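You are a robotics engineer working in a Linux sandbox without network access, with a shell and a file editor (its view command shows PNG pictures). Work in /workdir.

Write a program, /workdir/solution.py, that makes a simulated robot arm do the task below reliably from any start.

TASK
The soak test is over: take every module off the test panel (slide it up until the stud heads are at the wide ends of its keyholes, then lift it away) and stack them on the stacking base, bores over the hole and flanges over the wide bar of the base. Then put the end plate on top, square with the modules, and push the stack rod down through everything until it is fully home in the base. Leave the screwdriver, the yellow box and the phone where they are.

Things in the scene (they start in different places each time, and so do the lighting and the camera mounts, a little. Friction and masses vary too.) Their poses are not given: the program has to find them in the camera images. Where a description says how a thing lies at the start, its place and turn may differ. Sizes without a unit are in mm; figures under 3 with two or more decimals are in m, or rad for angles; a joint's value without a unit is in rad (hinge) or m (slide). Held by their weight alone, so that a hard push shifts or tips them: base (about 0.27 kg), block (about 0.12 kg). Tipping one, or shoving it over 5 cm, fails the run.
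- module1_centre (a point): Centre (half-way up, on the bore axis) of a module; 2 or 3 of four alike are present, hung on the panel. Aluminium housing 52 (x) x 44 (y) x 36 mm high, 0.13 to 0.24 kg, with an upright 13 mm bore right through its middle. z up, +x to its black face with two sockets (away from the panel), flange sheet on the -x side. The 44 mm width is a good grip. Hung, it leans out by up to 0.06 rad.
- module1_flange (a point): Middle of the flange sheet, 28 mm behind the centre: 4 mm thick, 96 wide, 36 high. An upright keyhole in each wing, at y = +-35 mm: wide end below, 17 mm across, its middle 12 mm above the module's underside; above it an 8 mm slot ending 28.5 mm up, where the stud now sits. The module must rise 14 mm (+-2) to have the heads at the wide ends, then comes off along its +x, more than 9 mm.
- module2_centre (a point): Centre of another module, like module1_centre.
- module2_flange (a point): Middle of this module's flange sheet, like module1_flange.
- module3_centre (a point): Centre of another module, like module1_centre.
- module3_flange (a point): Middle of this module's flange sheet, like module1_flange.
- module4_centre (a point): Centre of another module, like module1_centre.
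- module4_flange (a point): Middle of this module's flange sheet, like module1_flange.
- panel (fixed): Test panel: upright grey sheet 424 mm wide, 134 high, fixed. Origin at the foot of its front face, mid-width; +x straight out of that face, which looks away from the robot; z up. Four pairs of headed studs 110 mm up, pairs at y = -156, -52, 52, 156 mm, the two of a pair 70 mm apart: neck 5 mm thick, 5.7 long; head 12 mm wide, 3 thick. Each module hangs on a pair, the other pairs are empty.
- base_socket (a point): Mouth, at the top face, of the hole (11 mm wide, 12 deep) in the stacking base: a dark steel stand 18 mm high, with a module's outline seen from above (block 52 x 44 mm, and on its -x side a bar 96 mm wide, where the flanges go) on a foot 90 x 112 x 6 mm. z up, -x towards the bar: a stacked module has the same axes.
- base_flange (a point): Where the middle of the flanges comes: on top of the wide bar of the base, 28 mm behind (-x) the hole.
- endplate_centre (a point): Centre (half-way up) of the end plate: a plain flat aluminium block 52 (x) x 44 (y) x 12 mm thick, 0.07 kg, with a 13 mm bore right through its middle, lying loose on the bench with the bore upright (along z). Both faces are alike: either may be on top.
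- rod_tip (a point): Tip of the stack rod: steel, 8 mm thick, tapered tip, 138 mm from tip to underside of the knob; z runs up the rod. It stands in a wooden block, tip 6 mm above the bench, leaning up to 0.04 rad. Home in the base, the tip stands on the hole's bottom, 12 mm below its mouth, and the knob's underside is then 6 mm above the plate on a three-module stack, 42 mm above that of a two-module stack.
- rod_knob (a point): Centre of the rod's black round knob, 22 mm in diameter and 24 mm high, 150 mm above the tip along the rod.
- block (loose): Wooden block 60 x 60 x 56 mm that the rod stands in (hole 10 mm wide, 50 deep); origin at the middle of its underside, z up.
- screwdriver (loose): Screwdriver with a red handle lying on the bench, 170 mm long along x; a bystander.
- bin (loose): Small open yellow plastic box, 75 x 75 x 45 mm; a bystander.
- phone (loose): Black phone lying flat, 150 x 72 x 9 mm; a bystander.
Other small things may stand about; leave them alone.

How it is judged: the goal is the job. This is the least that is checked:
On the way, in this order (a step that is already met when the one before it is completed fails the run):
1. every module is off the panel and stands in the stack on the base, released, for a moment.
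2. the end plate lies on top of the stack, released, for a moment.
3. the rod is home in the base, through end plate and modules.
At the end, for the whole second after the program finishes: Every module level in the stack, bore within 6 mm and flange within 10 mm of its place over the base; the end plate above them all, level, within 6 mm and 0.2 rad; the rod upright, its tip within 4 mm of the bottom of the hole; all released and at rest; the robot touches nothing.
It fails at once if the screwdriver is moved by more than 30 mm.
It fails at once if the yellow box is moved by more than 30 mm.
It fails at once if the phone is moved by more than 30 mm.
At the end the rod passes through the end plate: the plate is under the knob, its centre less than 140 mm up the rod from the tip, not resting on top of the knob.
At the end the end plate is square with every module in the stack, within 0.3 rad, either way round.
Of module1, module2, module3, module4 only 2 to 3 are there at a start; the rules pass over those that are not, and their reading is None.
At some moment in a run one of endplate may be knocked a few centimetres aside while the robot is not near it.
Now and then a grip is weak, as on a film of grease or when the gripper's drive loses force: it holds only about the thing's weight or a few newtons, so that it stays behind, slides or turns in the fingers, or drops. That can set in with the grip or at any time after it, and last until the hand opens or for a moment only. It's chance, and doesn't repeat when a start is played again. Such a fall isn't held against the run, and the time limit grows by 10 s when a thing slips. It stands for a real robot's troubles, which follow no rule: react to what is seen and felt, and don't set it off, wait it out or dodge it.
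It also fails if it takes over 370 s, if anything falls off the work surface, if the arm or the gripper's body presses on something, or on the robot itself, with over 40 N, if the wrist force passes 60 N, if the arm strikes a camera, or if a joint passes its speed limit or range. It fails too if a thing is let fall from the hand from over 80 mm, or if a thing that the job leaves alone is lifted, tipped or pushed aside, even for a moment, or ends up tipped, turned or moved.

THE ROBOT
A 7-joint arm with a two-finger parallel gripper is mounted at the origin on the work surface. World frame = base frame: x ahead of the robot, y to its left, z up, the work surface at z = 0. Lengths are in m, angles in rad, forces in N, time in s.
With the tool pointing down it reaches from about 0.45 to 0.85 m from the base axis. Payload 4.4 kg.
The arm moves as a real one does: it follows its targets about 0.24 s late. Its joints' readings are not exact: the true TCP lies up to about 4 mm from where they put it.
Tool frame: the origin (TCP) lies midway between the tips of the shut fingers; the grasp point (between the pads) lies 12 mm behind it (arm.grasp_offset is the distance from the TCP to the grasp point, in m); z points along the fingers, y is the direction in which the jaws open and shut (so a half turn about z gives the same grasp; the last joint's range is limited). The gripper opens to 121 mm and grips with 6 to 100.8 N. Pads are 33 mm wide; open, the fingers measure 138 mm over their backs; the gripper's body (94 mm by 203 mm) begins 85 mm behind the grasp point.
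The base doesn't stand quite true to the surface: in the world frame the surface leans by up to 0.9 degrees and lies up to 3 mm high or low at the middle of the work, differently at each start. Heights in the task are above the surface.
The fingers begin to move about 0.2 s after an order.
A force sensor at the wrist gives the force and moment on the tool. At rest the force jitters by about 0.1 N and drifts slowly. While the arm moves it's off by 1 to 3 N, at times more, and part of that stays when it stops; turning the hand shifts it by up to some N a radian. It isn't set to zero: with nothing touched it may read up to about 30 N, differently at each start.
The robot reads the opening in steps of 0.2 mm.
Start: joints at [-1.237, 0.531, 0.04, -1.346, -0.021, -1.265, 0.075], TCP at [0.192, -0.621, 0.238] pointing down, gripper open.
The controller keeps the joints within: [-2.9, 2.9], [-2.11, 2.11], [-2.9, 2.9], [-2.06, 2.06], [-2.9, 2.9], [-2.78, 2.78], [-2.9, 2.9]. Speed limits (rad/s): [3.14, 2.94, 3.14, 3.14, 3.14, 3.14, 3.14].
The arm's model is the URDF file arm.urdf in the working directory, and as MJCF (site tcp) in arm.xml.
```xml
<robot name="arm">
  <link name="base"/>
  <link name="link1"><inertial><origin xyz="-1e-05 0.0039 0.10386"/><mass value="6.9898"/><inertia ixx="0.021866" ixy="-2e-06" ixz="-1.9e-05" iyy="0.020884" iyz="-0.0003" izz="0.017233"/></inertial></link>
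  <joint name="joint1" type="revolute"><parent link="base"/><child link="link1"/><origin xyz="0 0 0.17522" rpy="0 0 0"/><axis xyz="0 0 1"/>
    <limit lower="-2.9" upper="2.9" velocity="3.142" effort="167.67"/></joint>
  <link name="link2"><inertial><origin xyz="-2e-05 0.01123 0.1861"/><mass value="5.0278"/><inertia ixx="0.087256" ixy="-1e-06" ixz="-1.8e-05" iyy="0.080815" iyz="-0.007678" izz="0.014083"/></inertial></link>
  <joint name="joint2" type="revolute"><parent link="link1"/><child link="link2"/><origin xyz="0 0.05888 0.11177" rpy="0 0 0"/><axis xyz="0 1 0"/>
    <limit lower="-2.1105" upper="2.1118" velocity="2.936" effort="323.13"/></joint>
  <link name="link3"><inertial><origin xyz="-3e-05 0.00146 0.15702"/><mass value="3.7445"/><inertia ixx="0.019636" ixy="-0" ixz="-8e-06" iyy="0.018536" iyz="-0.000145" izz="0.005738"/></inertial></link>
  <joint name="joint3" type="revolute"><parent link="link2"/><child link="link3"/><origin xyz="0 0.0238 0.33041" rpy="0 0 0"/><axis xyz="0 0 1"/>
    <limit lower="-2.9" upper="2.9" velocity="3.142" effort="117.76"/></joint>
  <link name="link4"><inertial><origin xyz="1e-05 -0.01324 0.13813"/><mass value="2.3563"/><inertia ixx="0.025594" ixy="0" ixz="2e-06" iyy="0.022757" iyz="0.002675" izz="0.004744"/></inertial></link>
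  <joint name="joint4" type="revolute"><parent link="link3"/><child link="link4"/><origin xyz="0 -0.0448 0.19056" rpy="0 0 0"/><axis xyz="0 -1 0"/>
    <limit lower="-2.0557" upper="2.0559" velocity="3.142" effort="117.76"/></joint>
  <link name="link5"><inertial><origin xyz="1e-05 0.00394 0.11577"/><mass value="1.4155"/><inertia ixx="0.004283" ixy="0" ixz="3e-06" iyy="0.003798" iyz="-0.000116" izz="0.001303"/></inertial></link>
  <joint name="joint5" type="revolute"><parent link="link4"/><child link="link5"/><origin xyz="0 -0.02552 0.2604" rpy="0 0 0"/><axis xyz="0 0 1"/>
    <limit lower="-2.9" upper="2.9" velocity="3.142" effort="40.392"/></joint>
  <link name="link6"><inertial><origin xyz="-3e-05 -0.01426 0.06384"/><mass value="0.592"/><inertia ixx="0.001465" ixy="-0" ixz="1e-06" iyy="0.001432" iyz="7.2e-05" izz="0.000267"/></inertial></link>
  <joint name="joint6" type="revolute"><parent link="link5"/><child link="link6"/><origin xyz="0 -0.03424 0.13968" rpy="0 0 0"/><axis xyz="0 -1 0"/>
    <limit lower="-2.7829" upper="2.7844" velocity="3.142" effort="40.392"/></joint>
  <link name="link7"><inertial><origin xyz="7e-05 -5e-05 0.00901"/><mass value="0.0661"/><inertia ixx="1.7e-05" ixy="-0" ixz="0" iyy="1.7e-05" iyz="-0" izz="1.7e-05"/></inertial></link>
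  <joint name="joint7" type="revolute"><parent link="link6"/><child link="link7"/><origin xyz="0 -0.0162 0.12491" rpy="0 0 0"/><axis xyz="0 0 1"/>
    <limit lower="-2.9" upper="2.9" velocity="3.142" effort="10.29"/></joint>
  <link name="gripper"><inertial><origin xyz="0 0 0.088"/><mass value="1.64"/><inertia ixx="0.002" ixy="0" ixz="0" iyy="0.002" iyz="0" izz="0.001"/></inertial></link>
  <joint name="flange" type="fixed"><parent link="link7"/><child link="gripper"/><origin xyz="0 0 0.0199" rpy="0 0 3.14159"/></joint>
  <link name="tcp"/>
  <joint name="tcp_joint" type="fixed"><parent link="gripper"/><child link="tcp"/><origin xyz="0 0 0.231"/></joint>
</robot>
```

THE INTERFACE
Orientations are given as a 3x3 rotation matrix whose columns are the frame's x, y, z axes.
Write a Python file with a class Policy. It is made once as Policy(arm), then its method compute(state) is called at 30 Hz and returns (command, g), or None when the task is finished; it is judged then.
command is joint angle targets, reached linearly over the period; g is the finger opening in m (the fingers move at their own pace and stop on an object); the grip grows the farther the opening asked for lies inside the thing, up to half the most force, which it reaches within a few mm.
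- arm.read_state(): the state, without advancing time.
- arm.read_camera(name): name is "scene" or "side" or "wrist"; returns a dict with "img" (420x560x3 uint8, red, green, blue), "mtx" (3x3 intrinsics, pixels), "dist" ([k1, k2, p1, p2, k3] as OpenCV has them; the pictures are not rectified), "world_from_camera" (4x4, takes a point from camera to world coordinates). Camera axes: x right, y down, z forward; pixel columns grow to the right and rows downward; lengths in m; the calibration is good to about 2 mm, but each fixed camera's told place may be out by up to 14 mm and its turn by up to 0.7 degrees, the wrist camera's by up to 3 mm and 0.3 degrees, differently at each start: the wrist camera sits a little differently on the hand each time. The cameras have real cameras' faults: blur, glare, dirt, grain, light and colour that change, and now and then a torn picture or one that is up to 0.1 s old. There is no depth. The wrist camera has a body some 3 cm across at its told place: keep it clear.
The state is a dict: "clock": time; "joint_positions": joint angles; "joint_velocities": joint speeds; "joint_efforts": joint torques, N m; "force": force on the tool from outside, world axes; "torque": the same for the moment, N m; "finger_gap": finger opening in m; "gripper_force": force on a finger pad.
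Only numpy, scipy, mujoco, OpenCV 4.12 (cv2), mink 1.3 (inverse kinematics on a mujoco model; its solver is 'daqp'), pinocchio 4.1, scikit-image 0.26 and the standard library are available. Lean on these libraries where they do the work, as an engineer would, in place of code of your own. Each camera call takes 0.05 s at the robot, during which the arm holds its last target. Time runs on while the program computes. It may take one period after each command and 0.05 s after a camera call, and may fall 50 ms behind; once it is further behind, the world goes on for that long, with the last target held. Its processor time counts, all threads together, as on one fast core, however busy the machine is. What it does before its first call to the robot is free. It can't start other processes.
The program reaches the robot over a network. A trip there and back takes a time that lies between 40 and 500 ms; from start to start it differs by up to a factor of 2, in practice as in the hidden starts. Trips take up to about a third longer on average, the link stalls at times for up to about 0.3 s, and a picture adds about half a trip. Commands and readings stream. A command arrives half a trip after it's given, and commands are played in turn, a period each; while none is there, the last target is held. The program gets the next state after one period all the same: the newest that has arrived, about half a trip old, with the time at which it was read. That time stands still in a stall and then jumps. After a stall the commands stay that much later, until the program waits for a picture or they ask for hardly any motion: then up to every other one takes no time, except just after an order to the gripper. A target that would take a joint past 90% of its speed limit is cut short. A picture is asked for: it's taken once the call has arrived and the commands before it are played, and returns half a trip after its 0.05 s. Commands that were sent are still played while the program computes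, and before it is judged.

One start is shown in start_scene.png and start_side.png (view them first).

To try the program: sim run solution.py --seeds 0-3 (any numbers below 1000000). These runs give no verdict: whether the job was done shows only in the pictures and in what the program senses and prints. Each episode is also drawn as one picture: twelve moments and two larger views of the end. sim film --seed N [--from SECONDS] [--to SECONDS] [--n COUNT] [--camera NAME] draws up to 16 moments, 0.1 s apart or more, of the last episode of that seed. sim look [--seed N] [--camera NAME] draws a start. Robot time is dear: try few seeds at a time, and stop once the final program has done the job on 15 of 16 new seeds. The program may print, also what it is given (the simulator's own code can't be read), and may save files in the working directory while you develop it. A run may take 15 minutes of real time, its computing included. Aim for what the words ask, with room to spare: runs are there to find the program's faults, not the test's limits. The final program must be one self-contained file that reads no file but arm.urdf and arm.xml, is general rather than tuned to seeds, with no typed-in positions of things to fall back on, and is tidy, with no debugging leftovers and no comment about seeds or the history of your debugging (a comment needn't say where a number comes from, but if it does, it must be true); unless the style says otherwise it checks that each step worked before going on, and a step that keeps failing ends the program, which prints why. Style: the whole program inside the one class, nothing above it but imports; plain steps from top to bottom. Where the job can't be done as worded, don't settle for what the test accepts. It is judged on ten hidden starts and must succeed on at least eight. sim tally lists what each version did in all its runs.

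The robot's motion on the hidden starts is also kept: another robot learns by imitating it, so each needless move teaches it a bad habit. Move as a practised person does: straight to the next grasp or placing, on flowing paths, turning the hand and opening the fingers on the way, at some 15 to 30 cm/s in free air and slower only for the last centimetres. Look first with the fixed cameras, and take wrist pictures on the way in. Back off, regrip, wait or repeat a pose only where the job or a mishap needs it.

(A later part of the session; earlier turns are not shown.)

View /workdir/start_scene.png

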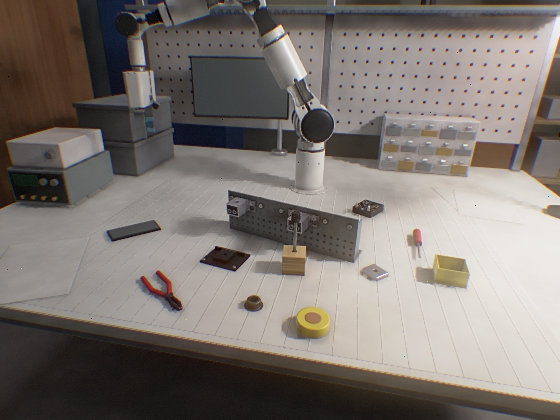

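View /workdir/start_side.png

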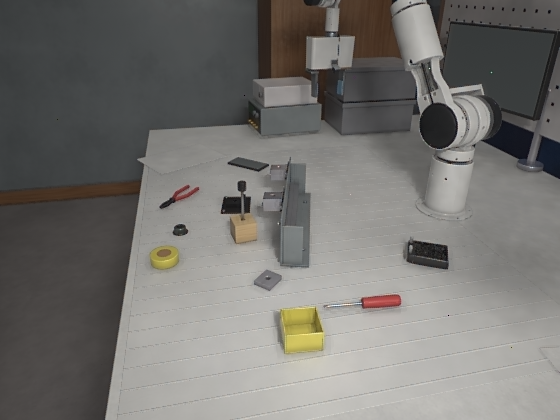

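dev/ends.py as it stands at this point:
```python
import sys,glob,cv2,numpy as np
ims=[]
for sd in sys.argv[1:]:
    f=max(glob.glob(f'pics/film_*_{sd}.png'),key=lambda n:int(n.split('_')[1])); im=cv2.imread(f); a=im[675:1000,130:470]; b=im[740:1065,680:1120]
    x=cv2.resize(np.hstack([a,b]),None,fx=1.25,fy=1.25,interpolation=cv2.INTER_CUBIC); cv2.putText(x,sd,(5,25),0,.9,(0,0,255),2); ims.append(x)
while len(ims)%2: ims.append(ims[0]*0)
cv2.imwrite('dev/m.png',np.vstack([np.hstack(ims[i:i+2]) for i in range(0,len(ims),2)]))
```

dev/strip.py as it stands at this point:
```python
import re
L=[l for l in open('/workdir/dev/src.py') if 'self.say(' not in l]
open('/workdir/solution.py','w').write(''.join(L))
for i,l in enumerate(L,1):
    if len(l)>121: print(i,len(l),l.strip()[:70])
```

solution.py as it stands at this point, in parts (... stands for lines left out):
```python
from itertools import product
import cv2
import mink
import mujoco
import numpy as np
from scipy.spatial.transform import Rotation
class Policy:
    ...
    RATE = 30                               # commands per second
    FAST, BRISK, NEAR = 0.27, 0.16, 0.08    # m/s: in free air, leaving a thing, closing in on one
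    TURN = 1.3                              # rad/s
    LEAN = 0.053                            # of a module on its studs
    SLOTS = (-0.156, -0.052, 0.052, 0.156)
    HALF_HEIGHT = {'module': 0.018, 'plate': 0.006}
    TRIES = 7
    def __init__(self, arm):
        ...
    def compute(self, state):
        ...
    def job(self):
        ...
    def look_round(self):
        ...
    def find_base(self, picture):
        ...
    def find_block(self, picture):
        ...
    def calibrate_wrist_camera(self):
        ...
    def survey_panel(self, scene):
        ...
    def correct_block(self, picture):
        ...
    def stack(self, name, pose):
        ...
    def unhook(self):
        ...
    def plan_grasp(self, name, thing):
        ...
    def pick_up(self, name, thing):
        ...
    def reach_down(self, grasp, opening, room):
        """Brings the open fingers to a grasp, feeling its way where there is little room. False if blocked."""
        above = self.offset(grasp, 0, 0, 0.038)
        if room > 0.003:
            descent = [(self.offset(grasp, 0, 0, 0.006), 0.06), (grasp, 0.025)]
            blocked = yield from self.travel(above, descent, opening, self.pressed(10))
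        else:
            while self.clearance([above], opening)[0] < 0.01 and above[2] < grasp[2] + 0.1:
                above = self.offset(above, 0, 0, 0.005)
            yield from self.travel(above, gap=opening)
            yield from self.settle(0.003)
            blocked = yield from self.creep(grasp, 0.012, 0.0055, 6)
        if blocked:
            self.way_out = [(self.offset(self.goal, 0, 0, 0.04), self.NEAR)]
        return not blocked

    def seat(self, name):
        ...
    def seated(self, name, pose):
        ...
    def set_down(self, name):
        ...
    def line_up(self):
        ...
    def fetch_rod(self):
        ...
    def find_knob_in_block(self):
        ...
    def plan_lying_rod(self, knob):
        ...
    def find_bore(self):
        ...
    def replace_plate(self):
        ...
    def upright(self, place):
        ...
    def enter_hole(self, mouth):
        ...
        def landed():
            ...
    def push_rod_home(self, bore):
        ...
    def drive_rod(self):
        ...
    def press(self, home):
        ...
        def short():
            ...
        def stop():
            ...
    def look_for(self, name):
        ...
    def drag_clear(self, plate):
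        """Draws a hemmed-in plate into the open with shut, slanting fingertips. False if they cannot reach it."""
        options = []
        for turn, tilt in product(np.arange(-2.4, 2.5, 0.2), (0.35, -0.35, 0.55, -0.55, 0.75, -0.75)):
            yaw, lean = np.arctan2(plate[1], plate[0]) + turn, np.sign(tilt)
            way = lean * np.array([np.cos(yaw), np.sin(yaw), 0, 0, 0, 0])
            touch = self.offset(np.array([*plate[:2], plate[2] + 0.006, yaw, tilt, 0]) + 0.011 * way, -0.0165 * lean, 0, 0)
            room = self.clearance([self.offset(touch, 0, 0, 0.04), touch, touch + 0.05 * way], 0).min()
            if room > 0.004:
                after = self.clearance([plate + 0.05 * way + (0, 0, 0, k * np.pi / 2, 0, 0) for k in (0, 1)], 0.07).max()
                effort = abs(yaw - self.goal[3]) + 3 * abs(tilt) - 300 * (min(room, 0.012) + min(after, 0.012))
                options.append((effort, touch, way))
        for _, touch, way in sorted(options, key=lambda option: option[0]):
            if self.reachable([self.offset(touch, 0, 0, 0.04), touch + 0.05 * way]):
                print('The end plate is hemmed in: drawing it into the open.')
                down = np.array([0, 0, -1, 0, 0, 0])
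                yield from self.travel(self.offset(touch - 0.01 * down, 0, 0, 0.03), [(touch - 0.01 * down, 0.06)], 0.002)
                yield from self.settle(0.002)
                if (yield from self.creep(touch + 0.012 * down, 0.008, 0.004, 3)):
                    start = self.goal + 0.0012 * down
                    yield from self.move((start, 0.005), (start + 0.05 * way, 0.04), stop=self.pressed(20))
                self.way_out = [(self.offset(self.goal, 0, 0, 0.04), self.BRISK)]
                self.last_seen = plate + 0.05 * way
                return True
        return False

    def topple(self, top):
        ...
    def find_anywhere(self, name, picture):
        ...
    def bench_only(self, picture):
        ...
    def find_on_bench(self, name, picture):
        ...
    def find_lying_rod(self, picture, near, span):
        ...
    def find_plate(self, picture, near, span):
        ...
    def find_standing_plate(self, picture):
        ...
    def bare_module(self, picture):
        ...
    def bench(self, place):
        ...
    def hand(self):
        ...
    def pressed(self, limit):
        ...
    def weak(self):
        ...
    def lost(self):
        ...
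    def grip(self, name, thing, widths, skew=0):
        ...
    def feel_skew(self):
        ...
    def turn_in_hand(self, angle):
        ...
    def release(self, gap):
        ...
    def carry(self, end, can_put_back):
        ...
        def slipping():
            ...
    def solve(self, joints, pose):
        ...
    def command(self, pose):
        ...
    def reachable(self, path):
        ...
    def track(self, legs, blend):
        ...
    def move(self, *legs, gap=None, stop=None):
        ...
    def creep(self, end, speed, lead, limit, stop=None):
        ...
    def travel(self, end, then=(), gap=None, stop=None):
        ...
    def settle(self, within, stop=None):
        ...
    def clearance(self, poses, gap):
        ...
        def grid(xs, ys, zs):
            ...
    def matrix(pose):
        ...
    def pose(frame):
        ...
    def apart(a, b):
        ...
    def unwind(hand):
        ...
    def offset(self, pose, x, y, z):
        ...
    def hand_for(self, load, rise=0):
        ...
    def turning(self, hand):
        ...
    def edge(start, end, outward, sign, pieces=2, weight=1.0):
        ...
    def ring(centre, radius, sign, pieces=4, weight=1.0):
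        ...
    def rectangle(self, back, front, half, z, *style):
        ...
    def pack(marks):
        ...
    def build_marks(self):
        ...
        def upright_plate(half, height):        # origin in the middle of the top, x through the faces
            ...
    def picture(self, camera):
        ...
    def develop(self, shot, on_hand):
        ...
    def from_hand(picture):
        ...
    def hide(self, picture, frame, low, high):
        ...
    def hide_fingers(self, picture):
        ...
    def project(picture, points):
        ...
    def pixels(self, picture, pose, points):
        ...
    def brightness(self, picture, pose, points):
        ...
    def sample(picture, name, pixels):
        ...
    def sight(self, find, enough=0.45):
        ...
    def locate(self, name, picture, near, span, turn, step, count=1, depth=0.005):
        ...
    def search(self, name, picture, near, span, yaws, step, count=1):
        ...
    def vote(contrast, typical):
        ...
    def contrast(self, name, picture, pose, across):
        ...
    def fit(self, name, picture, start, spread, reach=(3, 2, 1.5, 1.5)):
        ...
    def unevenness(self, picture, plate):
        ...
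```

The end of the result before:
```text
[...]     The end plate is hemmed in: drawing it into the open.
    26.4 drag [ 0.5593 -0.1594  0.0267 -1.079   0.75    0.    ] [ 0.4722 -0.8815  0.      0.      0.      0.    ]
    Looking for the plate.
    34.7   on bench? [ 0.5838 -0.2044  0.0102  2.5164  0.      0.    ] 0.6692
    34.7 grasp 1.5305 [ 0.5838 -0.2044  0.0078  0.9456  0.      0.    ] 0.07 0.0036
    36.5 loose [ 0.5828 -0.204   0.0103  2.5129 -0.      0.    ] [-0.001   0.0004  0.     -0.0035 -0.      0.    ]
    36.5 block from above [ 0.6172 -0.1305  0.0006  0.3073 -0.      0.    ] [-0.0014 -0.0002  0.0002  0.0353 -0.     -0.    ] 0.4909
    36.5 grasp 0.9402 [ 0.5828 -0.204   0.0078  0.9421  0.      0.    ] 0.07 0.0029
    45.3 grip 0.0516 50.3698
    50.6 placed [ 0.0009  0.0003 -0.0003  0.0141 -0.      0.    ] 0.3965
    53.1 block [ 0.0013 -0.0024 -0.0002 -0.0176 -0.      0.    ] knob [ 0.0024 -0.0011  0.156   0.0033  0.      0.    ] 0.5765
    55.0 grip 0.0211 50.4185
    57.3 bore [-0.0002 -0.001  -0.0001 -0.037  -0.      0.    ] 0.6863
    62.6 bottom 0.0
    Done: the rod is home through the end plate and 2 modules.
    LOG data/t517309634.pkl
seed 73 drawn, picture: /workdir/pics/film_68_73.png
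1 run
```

```bash
cd /workdir && python - <<'E'
s=open('dev/src.py').read()
def rep(a,b):
    global s
    assert s.count(a)==1,(s.count(a),a); s=s.replace(a,b)
rep("[0] < 0.01 and above[2] < grasp[2] + 0.1:","[0] < 0.0025 and above[2] < grasp[2] + 0.1:")
rep("""            touch = self.offset(np.array([*plate[:2], plate[2] + 0.006, yaw, tilt, 0]) + 0.011 * way, -0.0165 * lean, 0, 0)
""","""            corner = np.array([*plate[:2], plate[2] + 0.006, yaw, tilt, 0]) + 0.011 * way
            touch = self.offset(corner, -0.0165 * lean, 0, 0)
""")
rep("""                after = self.clearance([plate + 0.05 * way + (0, 0, 0, k * np.pi / 2, 0, 0) for k in (0, 1)], 0.07).max()
""","""                grasps = [plate + 0.05 * way + (0, 0, 0, side, 0, 0) for side in (0, np.pi / 2)]
                after = self.clearance(grasps, 0.07).max()
""")
rep("""                yield from self.travel(self.offset(touch - 0.01 * down, 0, 0, 0.03), [(touch - 0.01 * down, 0.06)], 0.002)
""","""                above = touch - 0.01 * down
                yield from self.travel(self.offset(above, 0, 0, 0.03), [(above, 0.06)], 0.002)
""")
open('dev/src.py','w').write(s)
E
python dev/strip.py; md5sum solution.py; for r in 76-79 80-83; do sim run solution.py --seeds $r | tee fin/$r.txt | grep -v drawn; done; python dev/ends.py 76 77 78 79 80 81 82 83
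```

```text
09b5985df47746eea89a3c1236e74da5  solution.py
seed 76: ran (63.26 s, 0.16 s of it while the program computed)
  peaks (forces smoothed over 0.04 s; joint_speed as a share of its limit): {'wrist_N': 23.71, 'joint_speed': 0.32}
  printed:
    Done: the rod is home through the end plate and 3 modules.
seed 77: ran (72.03 s, 0.25 s of it while the program computed)
  peaks (forces smoothed over 0.04 s; joint_speed as a share of its limit): {'wrist_N': 22.38, 'joint_speed': 0.19}
  printed:
    The end plate is out of place: putting the rod back first.
    Done: the rod is home through the end plate and 2 modules.
seed 78: ran (83.08 s, 0.23 s of it while the program computed)
  peaks (forces smoothed over 0.04 s; joint_speed as a share of its limit): {'wrist_N': 21.8, 'joint_speed': 0.46}
  printed:
    The rod has slipped in the fingers.
    The end plate is out of place: putting the rod back first.
    Done: the rod is home through the end plate and 2 modules.
seed 79: ran (53.35 s, 0.19 s of it while the program computed)
  peaks (forces smoothed over 0.04 s; joint_speed as a share of its limit): {'wrist_N': 16.45, 'joint_speed': 0.17}
  printed:
    Done: the rod is home through the end plate and 2 modules.
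4 run
seed 80: ran (48.69 s, 0.26 s of it while the program computed)
  peaks (forces smoothed over 0.04 s; joint_speed as a share of its limit): {'wrist_N': 32.39, 'joint_speed': 0.19}
  printed:
    Done: the rod is home through the end plate and 2 modules.
seed 81: ran (55.19 s, 0.15 s of it while the program computed)
  peaks (forces smoothed over 0.04 s; joint_speed as a share of its limit): {'wrist_N': 17.39, 'joint_speed': 0.19}
  printed:
    The grip on the module is weak.
    Done: the rod is home through the end plate and 2 modules.
seed 82: ran (60.33 s, 0.31 s of it while the program computed)
  peaks (forces smoothed over 0.04 s; joint_speed as a share of its limit): {'wrist_N': 16.84, 'joint_speed': 0.43}
  printed:
    Looking for the plate.
    Done: the rod is home through the end plate and 2 modules.
seed 83: ran (50.73 s, 0.27 s of it while the program computed)
  peaks (forces smoothed over 0.04 s; joint_speed as a share of its limit): {'wrist_N': 21.86, 'joint_speed': 0.47}
  printed:
    Done: the rod is home through the end plate and 2 modules.
4 run
```

View /workdir/dev/m.png

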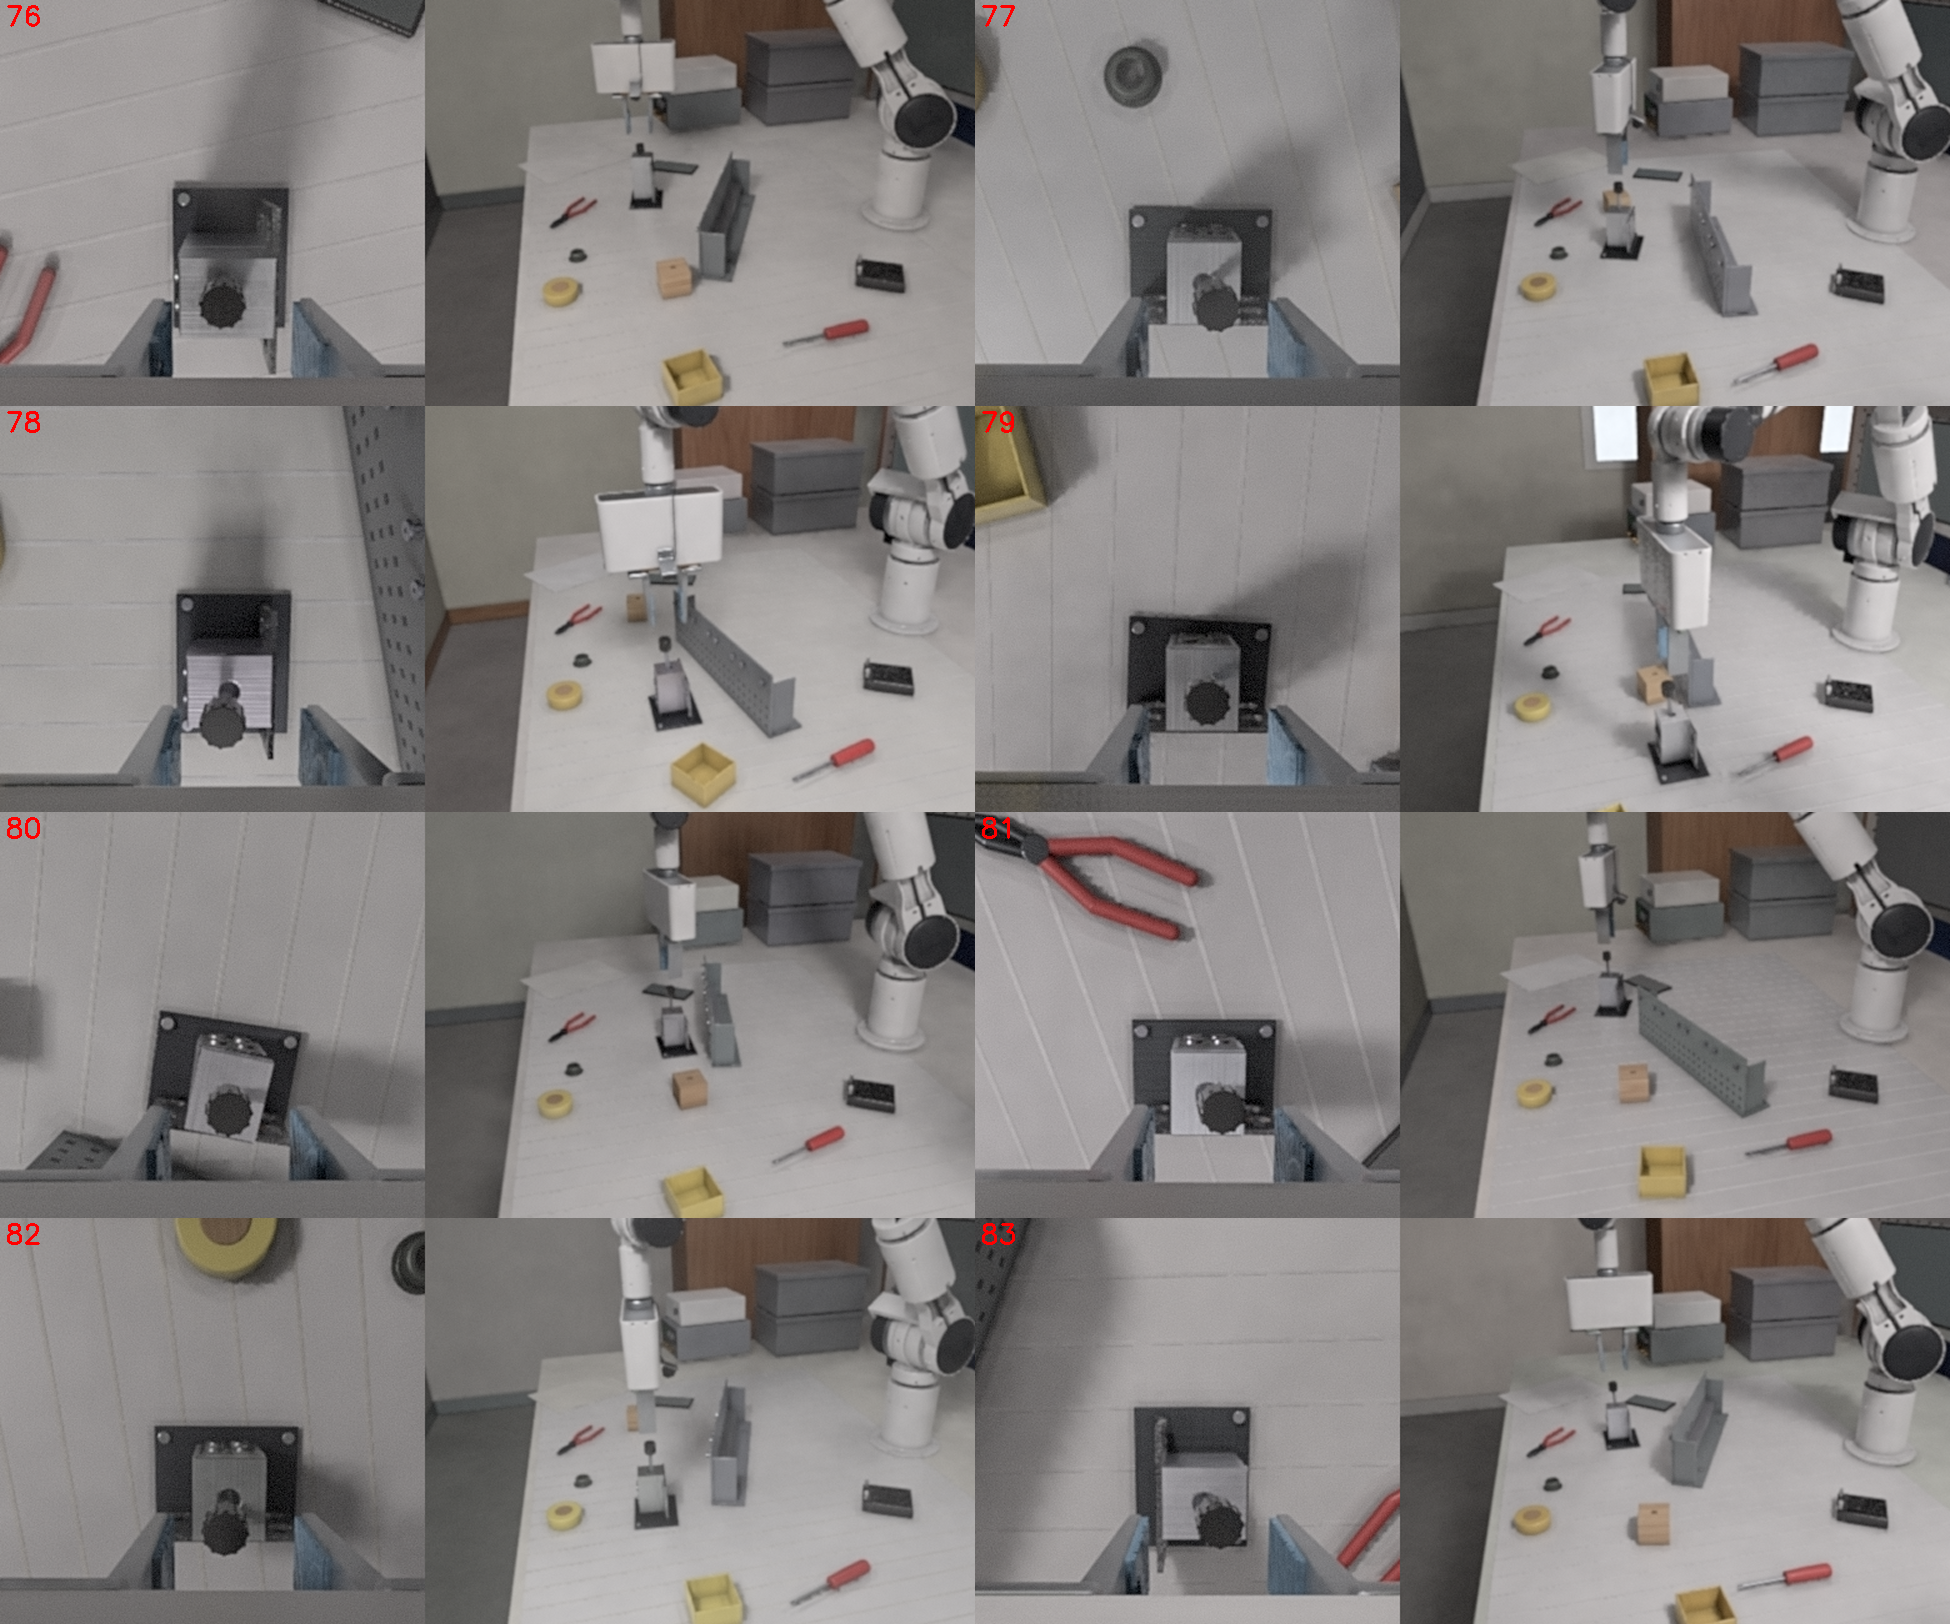

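```bash
cd /workdir && for r in 84-87 88-91; do sim run solution.py --seeds $r | tee fin/$r.txt | grep -v drawn; done; python dev/ends.py 84 85 86 87 88 89 90 91; python - <<'E'
import glob,cv2,numpy as np
ims=[]
for sd in range(76,92):
    g=glob.glob(f'/workdir/pics/film_*_{sd}.png')
    if not g: ims.append(np.zeros((330,495,3),'uint8')); continue
    im=cv2.imread(max(g,key=lambda n:int(n.split('_')[1])))[450:675,900:1200][70:200,65:260]; x=cv2.resize(im,(495,330),interpolation=cv2.INTER_CUBIC); cv2.putText(x,str(sd),(5,25),0,.9,(0,0,255),2); ims.append(x)
cv2.imwrite('/workdir/dev/m2.png',np.vstack([np.hstack(ims[i:i+4]) for i in range(0,16,4)]))
E
sim tally | tail -8
```

```text
seed 84: ran (52.95 s, 0.17 s of it while the program computed)
  peaks (forces smoothed over 0.04 s; joint_speed as a share of its limit): {'wrist_N': 24.17, 'joint_speed': 0.3}
  printed:
    Done: the rod is home through the end plate and 2 modules.
seed 85: ran (69.02 s, 0.26 s of it while the program computed)
  peaks (forces smoothed over 0.04 s; joint_speed as a share of its limit): {'wrist_N': 29.47, 'joint_speed': 0.25}
  printed:
    Done: the rod is home through the end plate and 2 modules.
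seed 86: ran (60.13 s, 0.23 s of it while the program computed)
  peaks (forces smoothed over 0.04 s; joint_speed as a share of its limit): {'wrist_N': 21.88, 'joint_speed': 0.27}
  printed:
    Done: the rod is home through the end plate and 3 modules.
seed 87: ran (82.06 s, 0.27 s of it while the program computed)
  peaks (forces smoothed over 0.04 s; joint_speed as a share of its limit): {'wrist_N': 26.31, 'joint_speed': 0.25}
  printed:
    The end plate is out of place: putting the rod back first.
    Done: the rod is home through the end plate and 2 modules.
4 run
seed 88: ran (61.94 s, 0.24 s of it while the program computed)
  peaks (forces smoothed over 0.04 s; joint_speed as a share of its limit): {'wrist_N': 21.37, 'joint_speed': 0.43}
  printed:
    The grip on the module is weak.
    Done: the rod is home through the end plate and 3 modules.
seed 89: ran (54.41 s, 0.23 s of it while the program computed)
  peaks (forces smoothed over 0.04 s; joint_speed as a share of its limit): {'wrist_N': 19.18, 'joint_speed': 0.4}
  printed:
    Done: the rod is home through the end plate and 2 modules.
seed 90: ran (52.3 s, 0.14 s of it while the program computed)
  peaks (forces smoothed over 0.04 s; joint_speed as a share of its limit): {'wrist_N': 18.77, 'joint_speed': 0.37}
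  printed:
    The grip on the module is weak.
    The grip on the module is weak.
    Done: the rod is home through the end plate and 2 modules.
seed 91: ran (79.83 s, 0.23 s of it while the program computed)
  peaks (forces smoothed over 0.04 s; joint_speed as a share of its limit): {'wrist_N': 23.3, 'joint_speed': 0.2}
  printed:
    The end plate is out of place: putting the rod back first.
    Done: the rod is home through the end plate and 2 modules.
4 run
version 16, dev/logged.py: 2 runs, on seeds 60,62; peak wrist force 72 N, highest fall 0 mm, largest shift of a thing to be left alone 0 mm
version 17, solution.py: 8 runs, on seeds 68-75; peak wrist force 60 N, highest fall 2 mm, largest shift of a thing to be left alone 2 mm
version 18, dev/logged.py: 1 runs, on seeds 73; peak wrist force 0 N, highest fall 0 mm, largest shift of a thing to be left alone 0 mm
version 19, dev/logged.py: 1 runs, on seeds 72; peak wrist force 60 N, highest fall 0 mm, largest shift of a thing to be left alone 0 mm
version 20, dev/logged.py: 2 runs, on seeds 72-73; peak wrist force 22 N, highest fall 0 mm, largest shift of a thing to be left alone 1 mm
version 21, dev/logged.py: 2 runs, on seeds 65,73; peak wrist force 43 N, highest fall 52 mm, largest shift of a thing to be left alone 3 mm
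version 22, dev/logged.py: 1 runs, on seeds 73; peak wrist force 21 N, highest fall 0 mm, largest shift of a thing to be left alone 1 mm
version 23, solution.py as it stands: 16 runs, on seeds 76-91; peak wrist force 32 N, highest fall 47 mm, largest shift of a thing to be left alone 3 mm
```

View /workdir/dev/m.png

View /workdir/dev/m2.png

```bash
cd /workdir && md5sum solution.py && wc -l solution.py && head -30 solution.py && sim tally | tail -30
```

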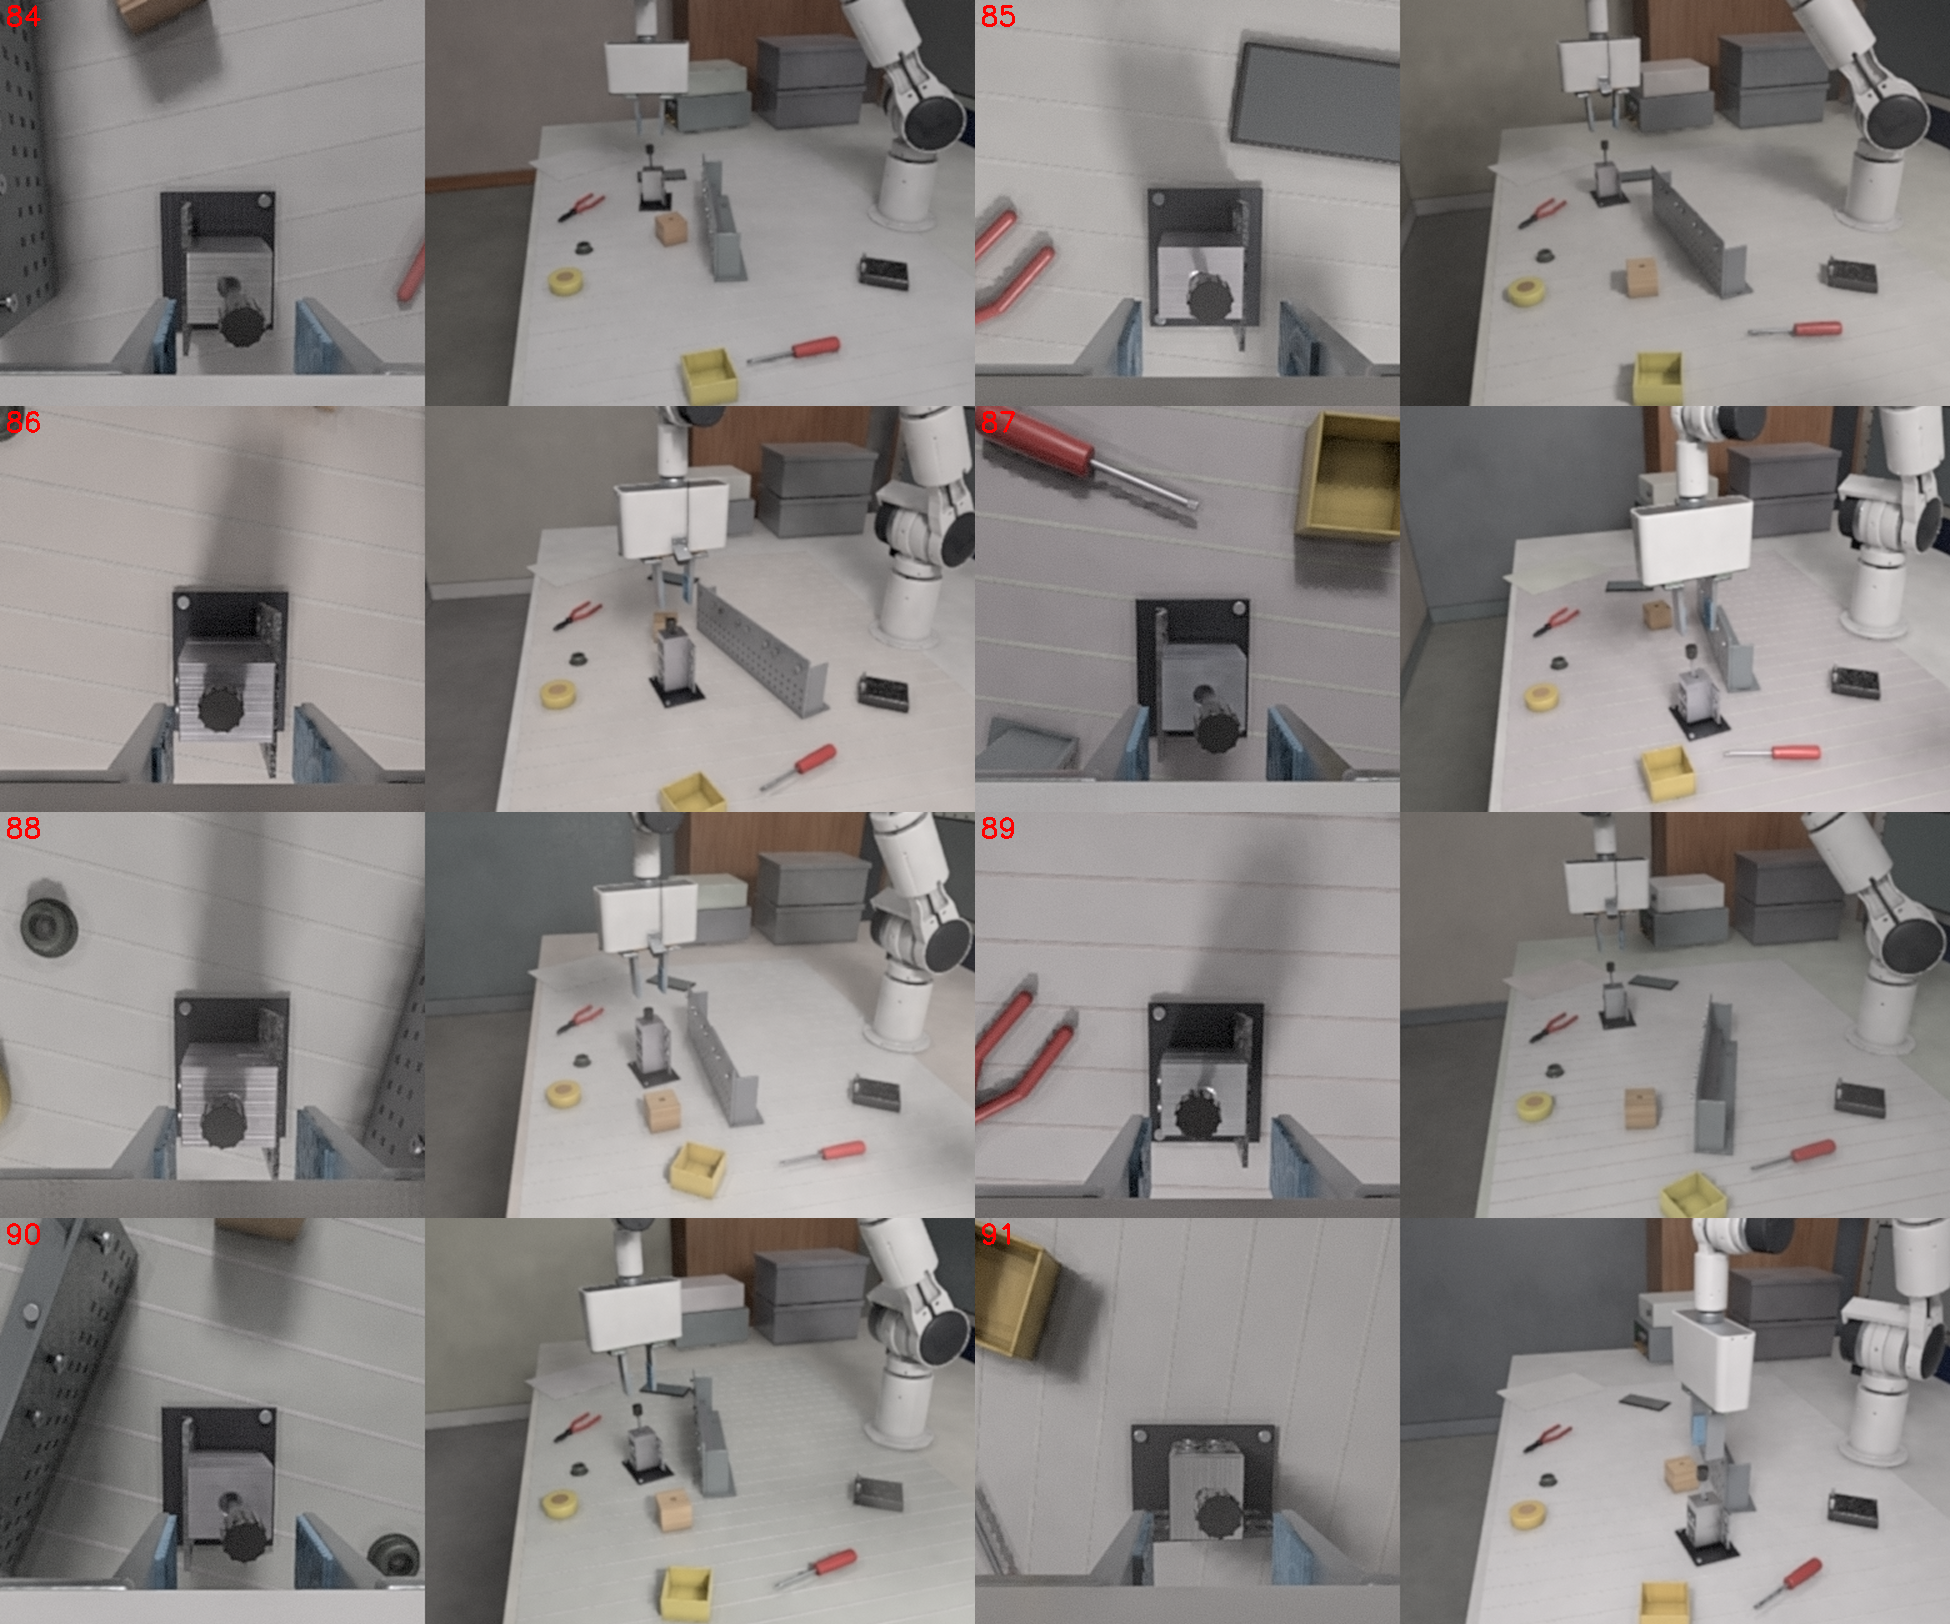

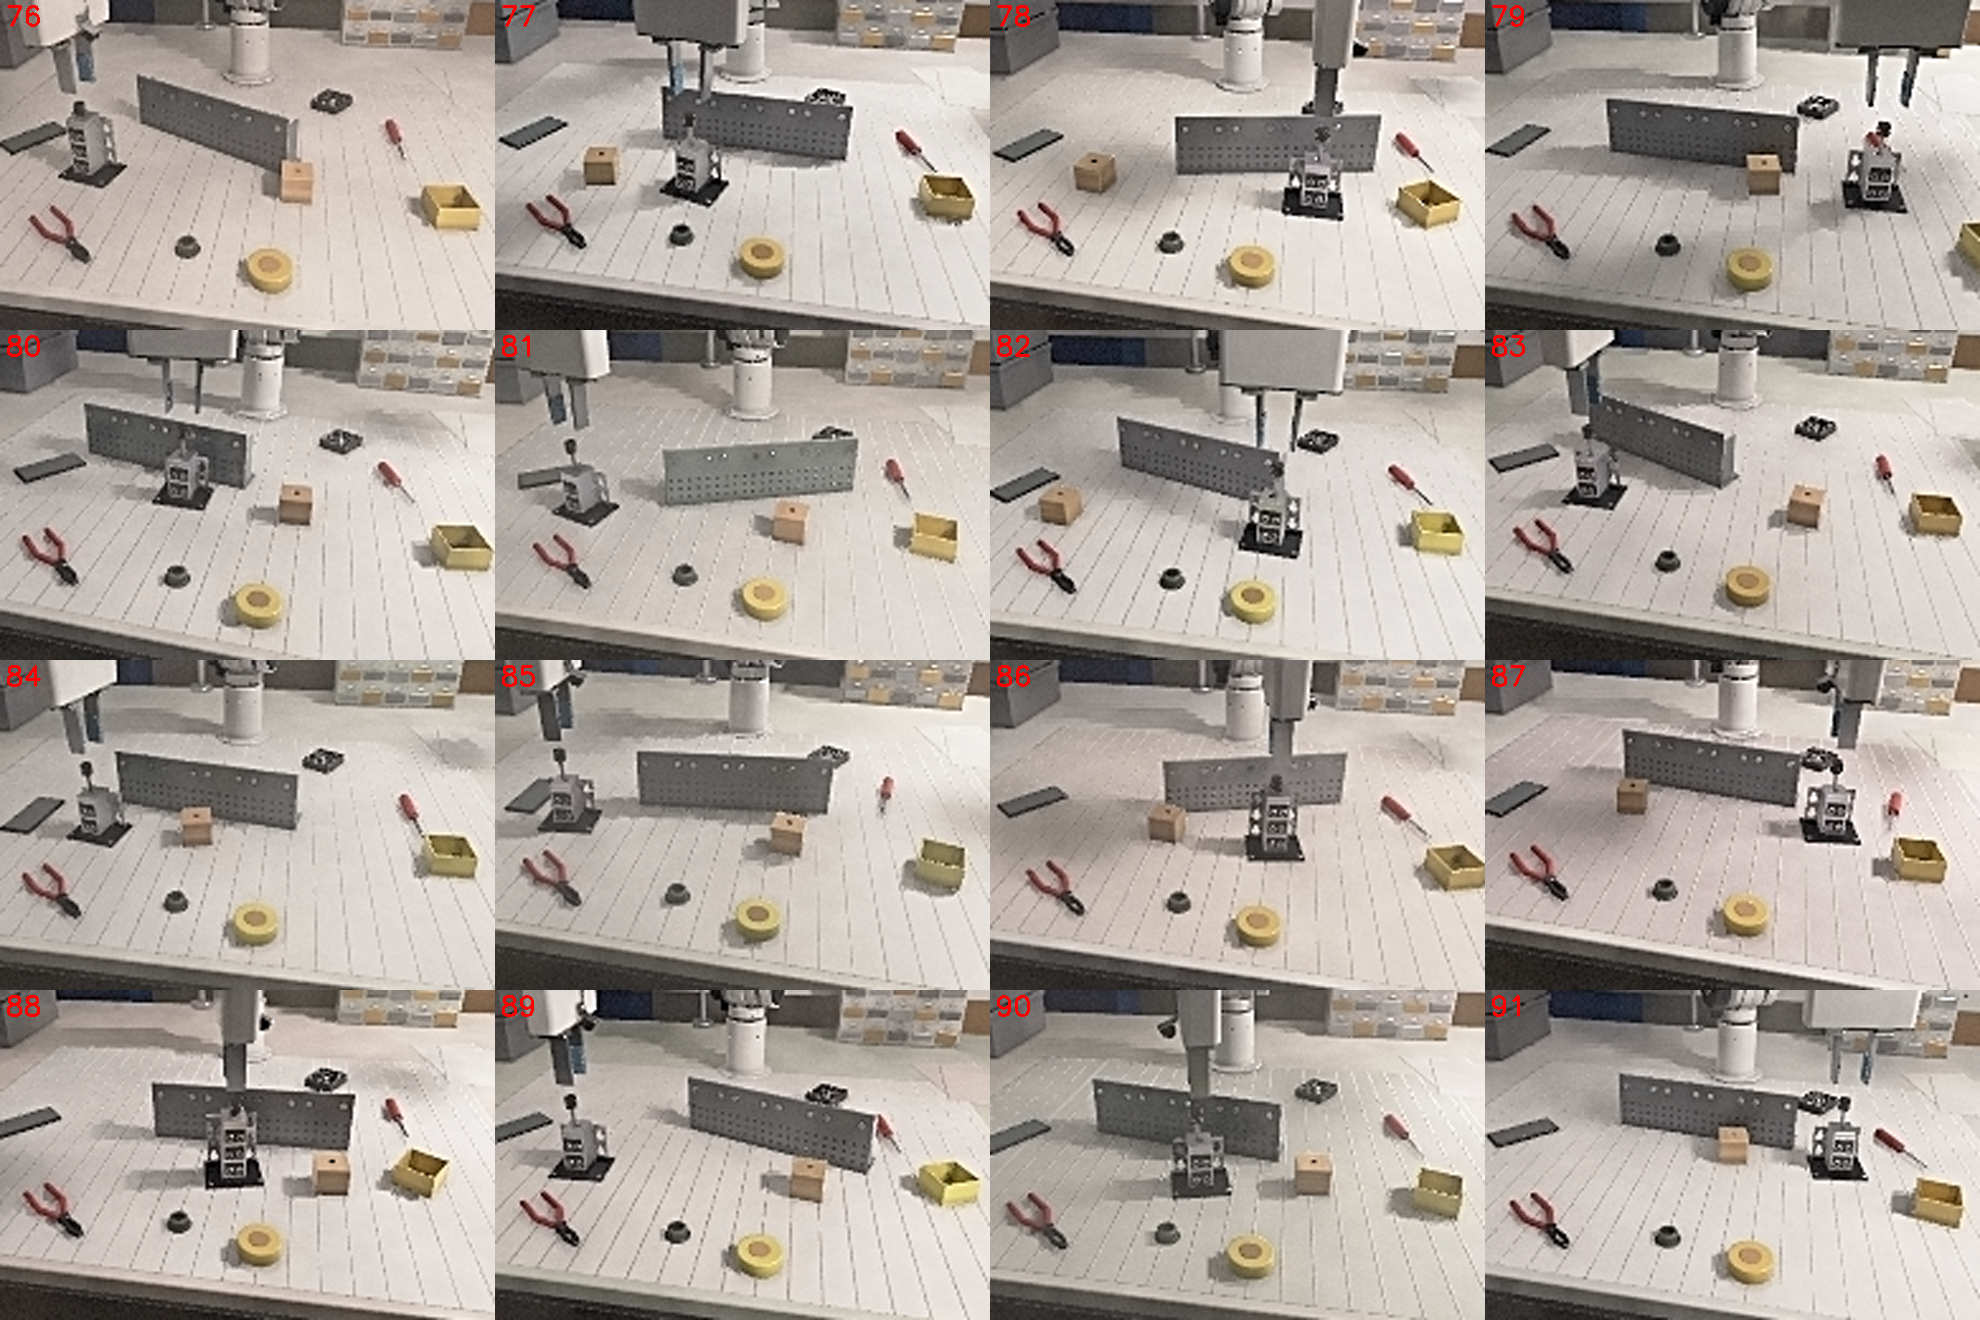

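```text
09b5985df47746eea89a3c1236e74da5  solution.py
1185 solution.py
from itertools import product

import cv2
import mink
import mujoco
import numpy as np
from scipy.spatial.transform import Rotation


class Policy:
    """Stacks the modules and the end plate on the base and pushes the rod home through them.

    The job is a generator that yields one command per period. A pose is (x, y, z, yaw, pitch, roll).
    The hand's pose is that of the TCP with z pointing up the fingers: pitch 0 is straight down,
    and the wrist camera is on its +x side.
    """

    RATE = 30                               # commands per second
    FAST, BRISK, NEAR = 0.27, 0.16, 0.08    # m/s: in free air, leaving a thing, closing in on one
    TURN = 1.3                              # rad/s
    LEAN = 0.053                            # of a module on its studs
    SLOTS = (-0.156, -0.052, 0.052, 0.156)
    HALF_HEIGHT = {'module': 0.018, 'plate': 0.006}
    TRIES = 7

    def __init__(self, arm):
        self.arm = arm
        self.model = mujoco.MjModel.from_xml_path('arm.xml')
        self.measured = mink.Configuration(self.model)
        self.commanded = mink.Configuration(self.model)
versions 1-11: 39 runs
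version 12, dev/logged.py: 2 runs, on seeds 14,30; peak wrist force 31 N, highest fall 6 mm, largest shift of a thing to be left alone 0 mm
version 13, solution.py: 4 runs, on seeds 60-63; peak wrist force 35 N, highest fall 81 mm, largest shift of a thing to be left alone 115 mm
version 14, dev/logged.py: 2 runs, on seeds 60,62; peak wrist force 14 N, highest fall 0 mm, largest shift of a thing to be left alone 0 mm
version 15, solution.py: 4 runs, on seeds 64-67; peak wrist force 28 N, highest fall 42 mm, largest shift of a thing to be left alone 2 mm
version 16, dev/logged.py: 2 runs, on seeds 60,62; peak wrist force 72 N, highest fall 0 mm, largest shift of a thing to be left alone 0 mm
version 17, solution.py: 8 runs, on seeds 68-75; peak wrist force 60 N, highest fall 2 mm, largest shift of a thing to be left alone 2 mm
version 18, dev/logged.py: 1 runs, on seeds 73; peak wrist force 0 N, highest fall 0 mm, largest shift of a thing to be left alone 0 mm
version 19, dev/logged.py: 1 runs, on seeds 72; peak wrist force 60 N, highest fall 0 mm, largest shift of a thing to be left alone 0 mm
version 20, dev/logged.py: 2 runs, on seeds 72-73; peak wrist force 22 N, highest fall 0 mm, largest shift of a thing to be left alone 1 mm
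version 21, dev/logged.py: 2 runs, on seeds 65,73; peak wrist force 43 N, highest fall 52 mm, largest shift of a thing to be left alone 3 mm
version 22, dev/logged.py: 1 runs, on seeds 73; peak wrist force 21 N, highest fall 0 mm, largest shift of a thing to be left alone 1 mm
version 23, solution.py as it stands: 16 runs, on seeds 76-91; peak wrist force 32 N, highest fall 47 mm, largest shift of a thing to be left alone 3 mm
```

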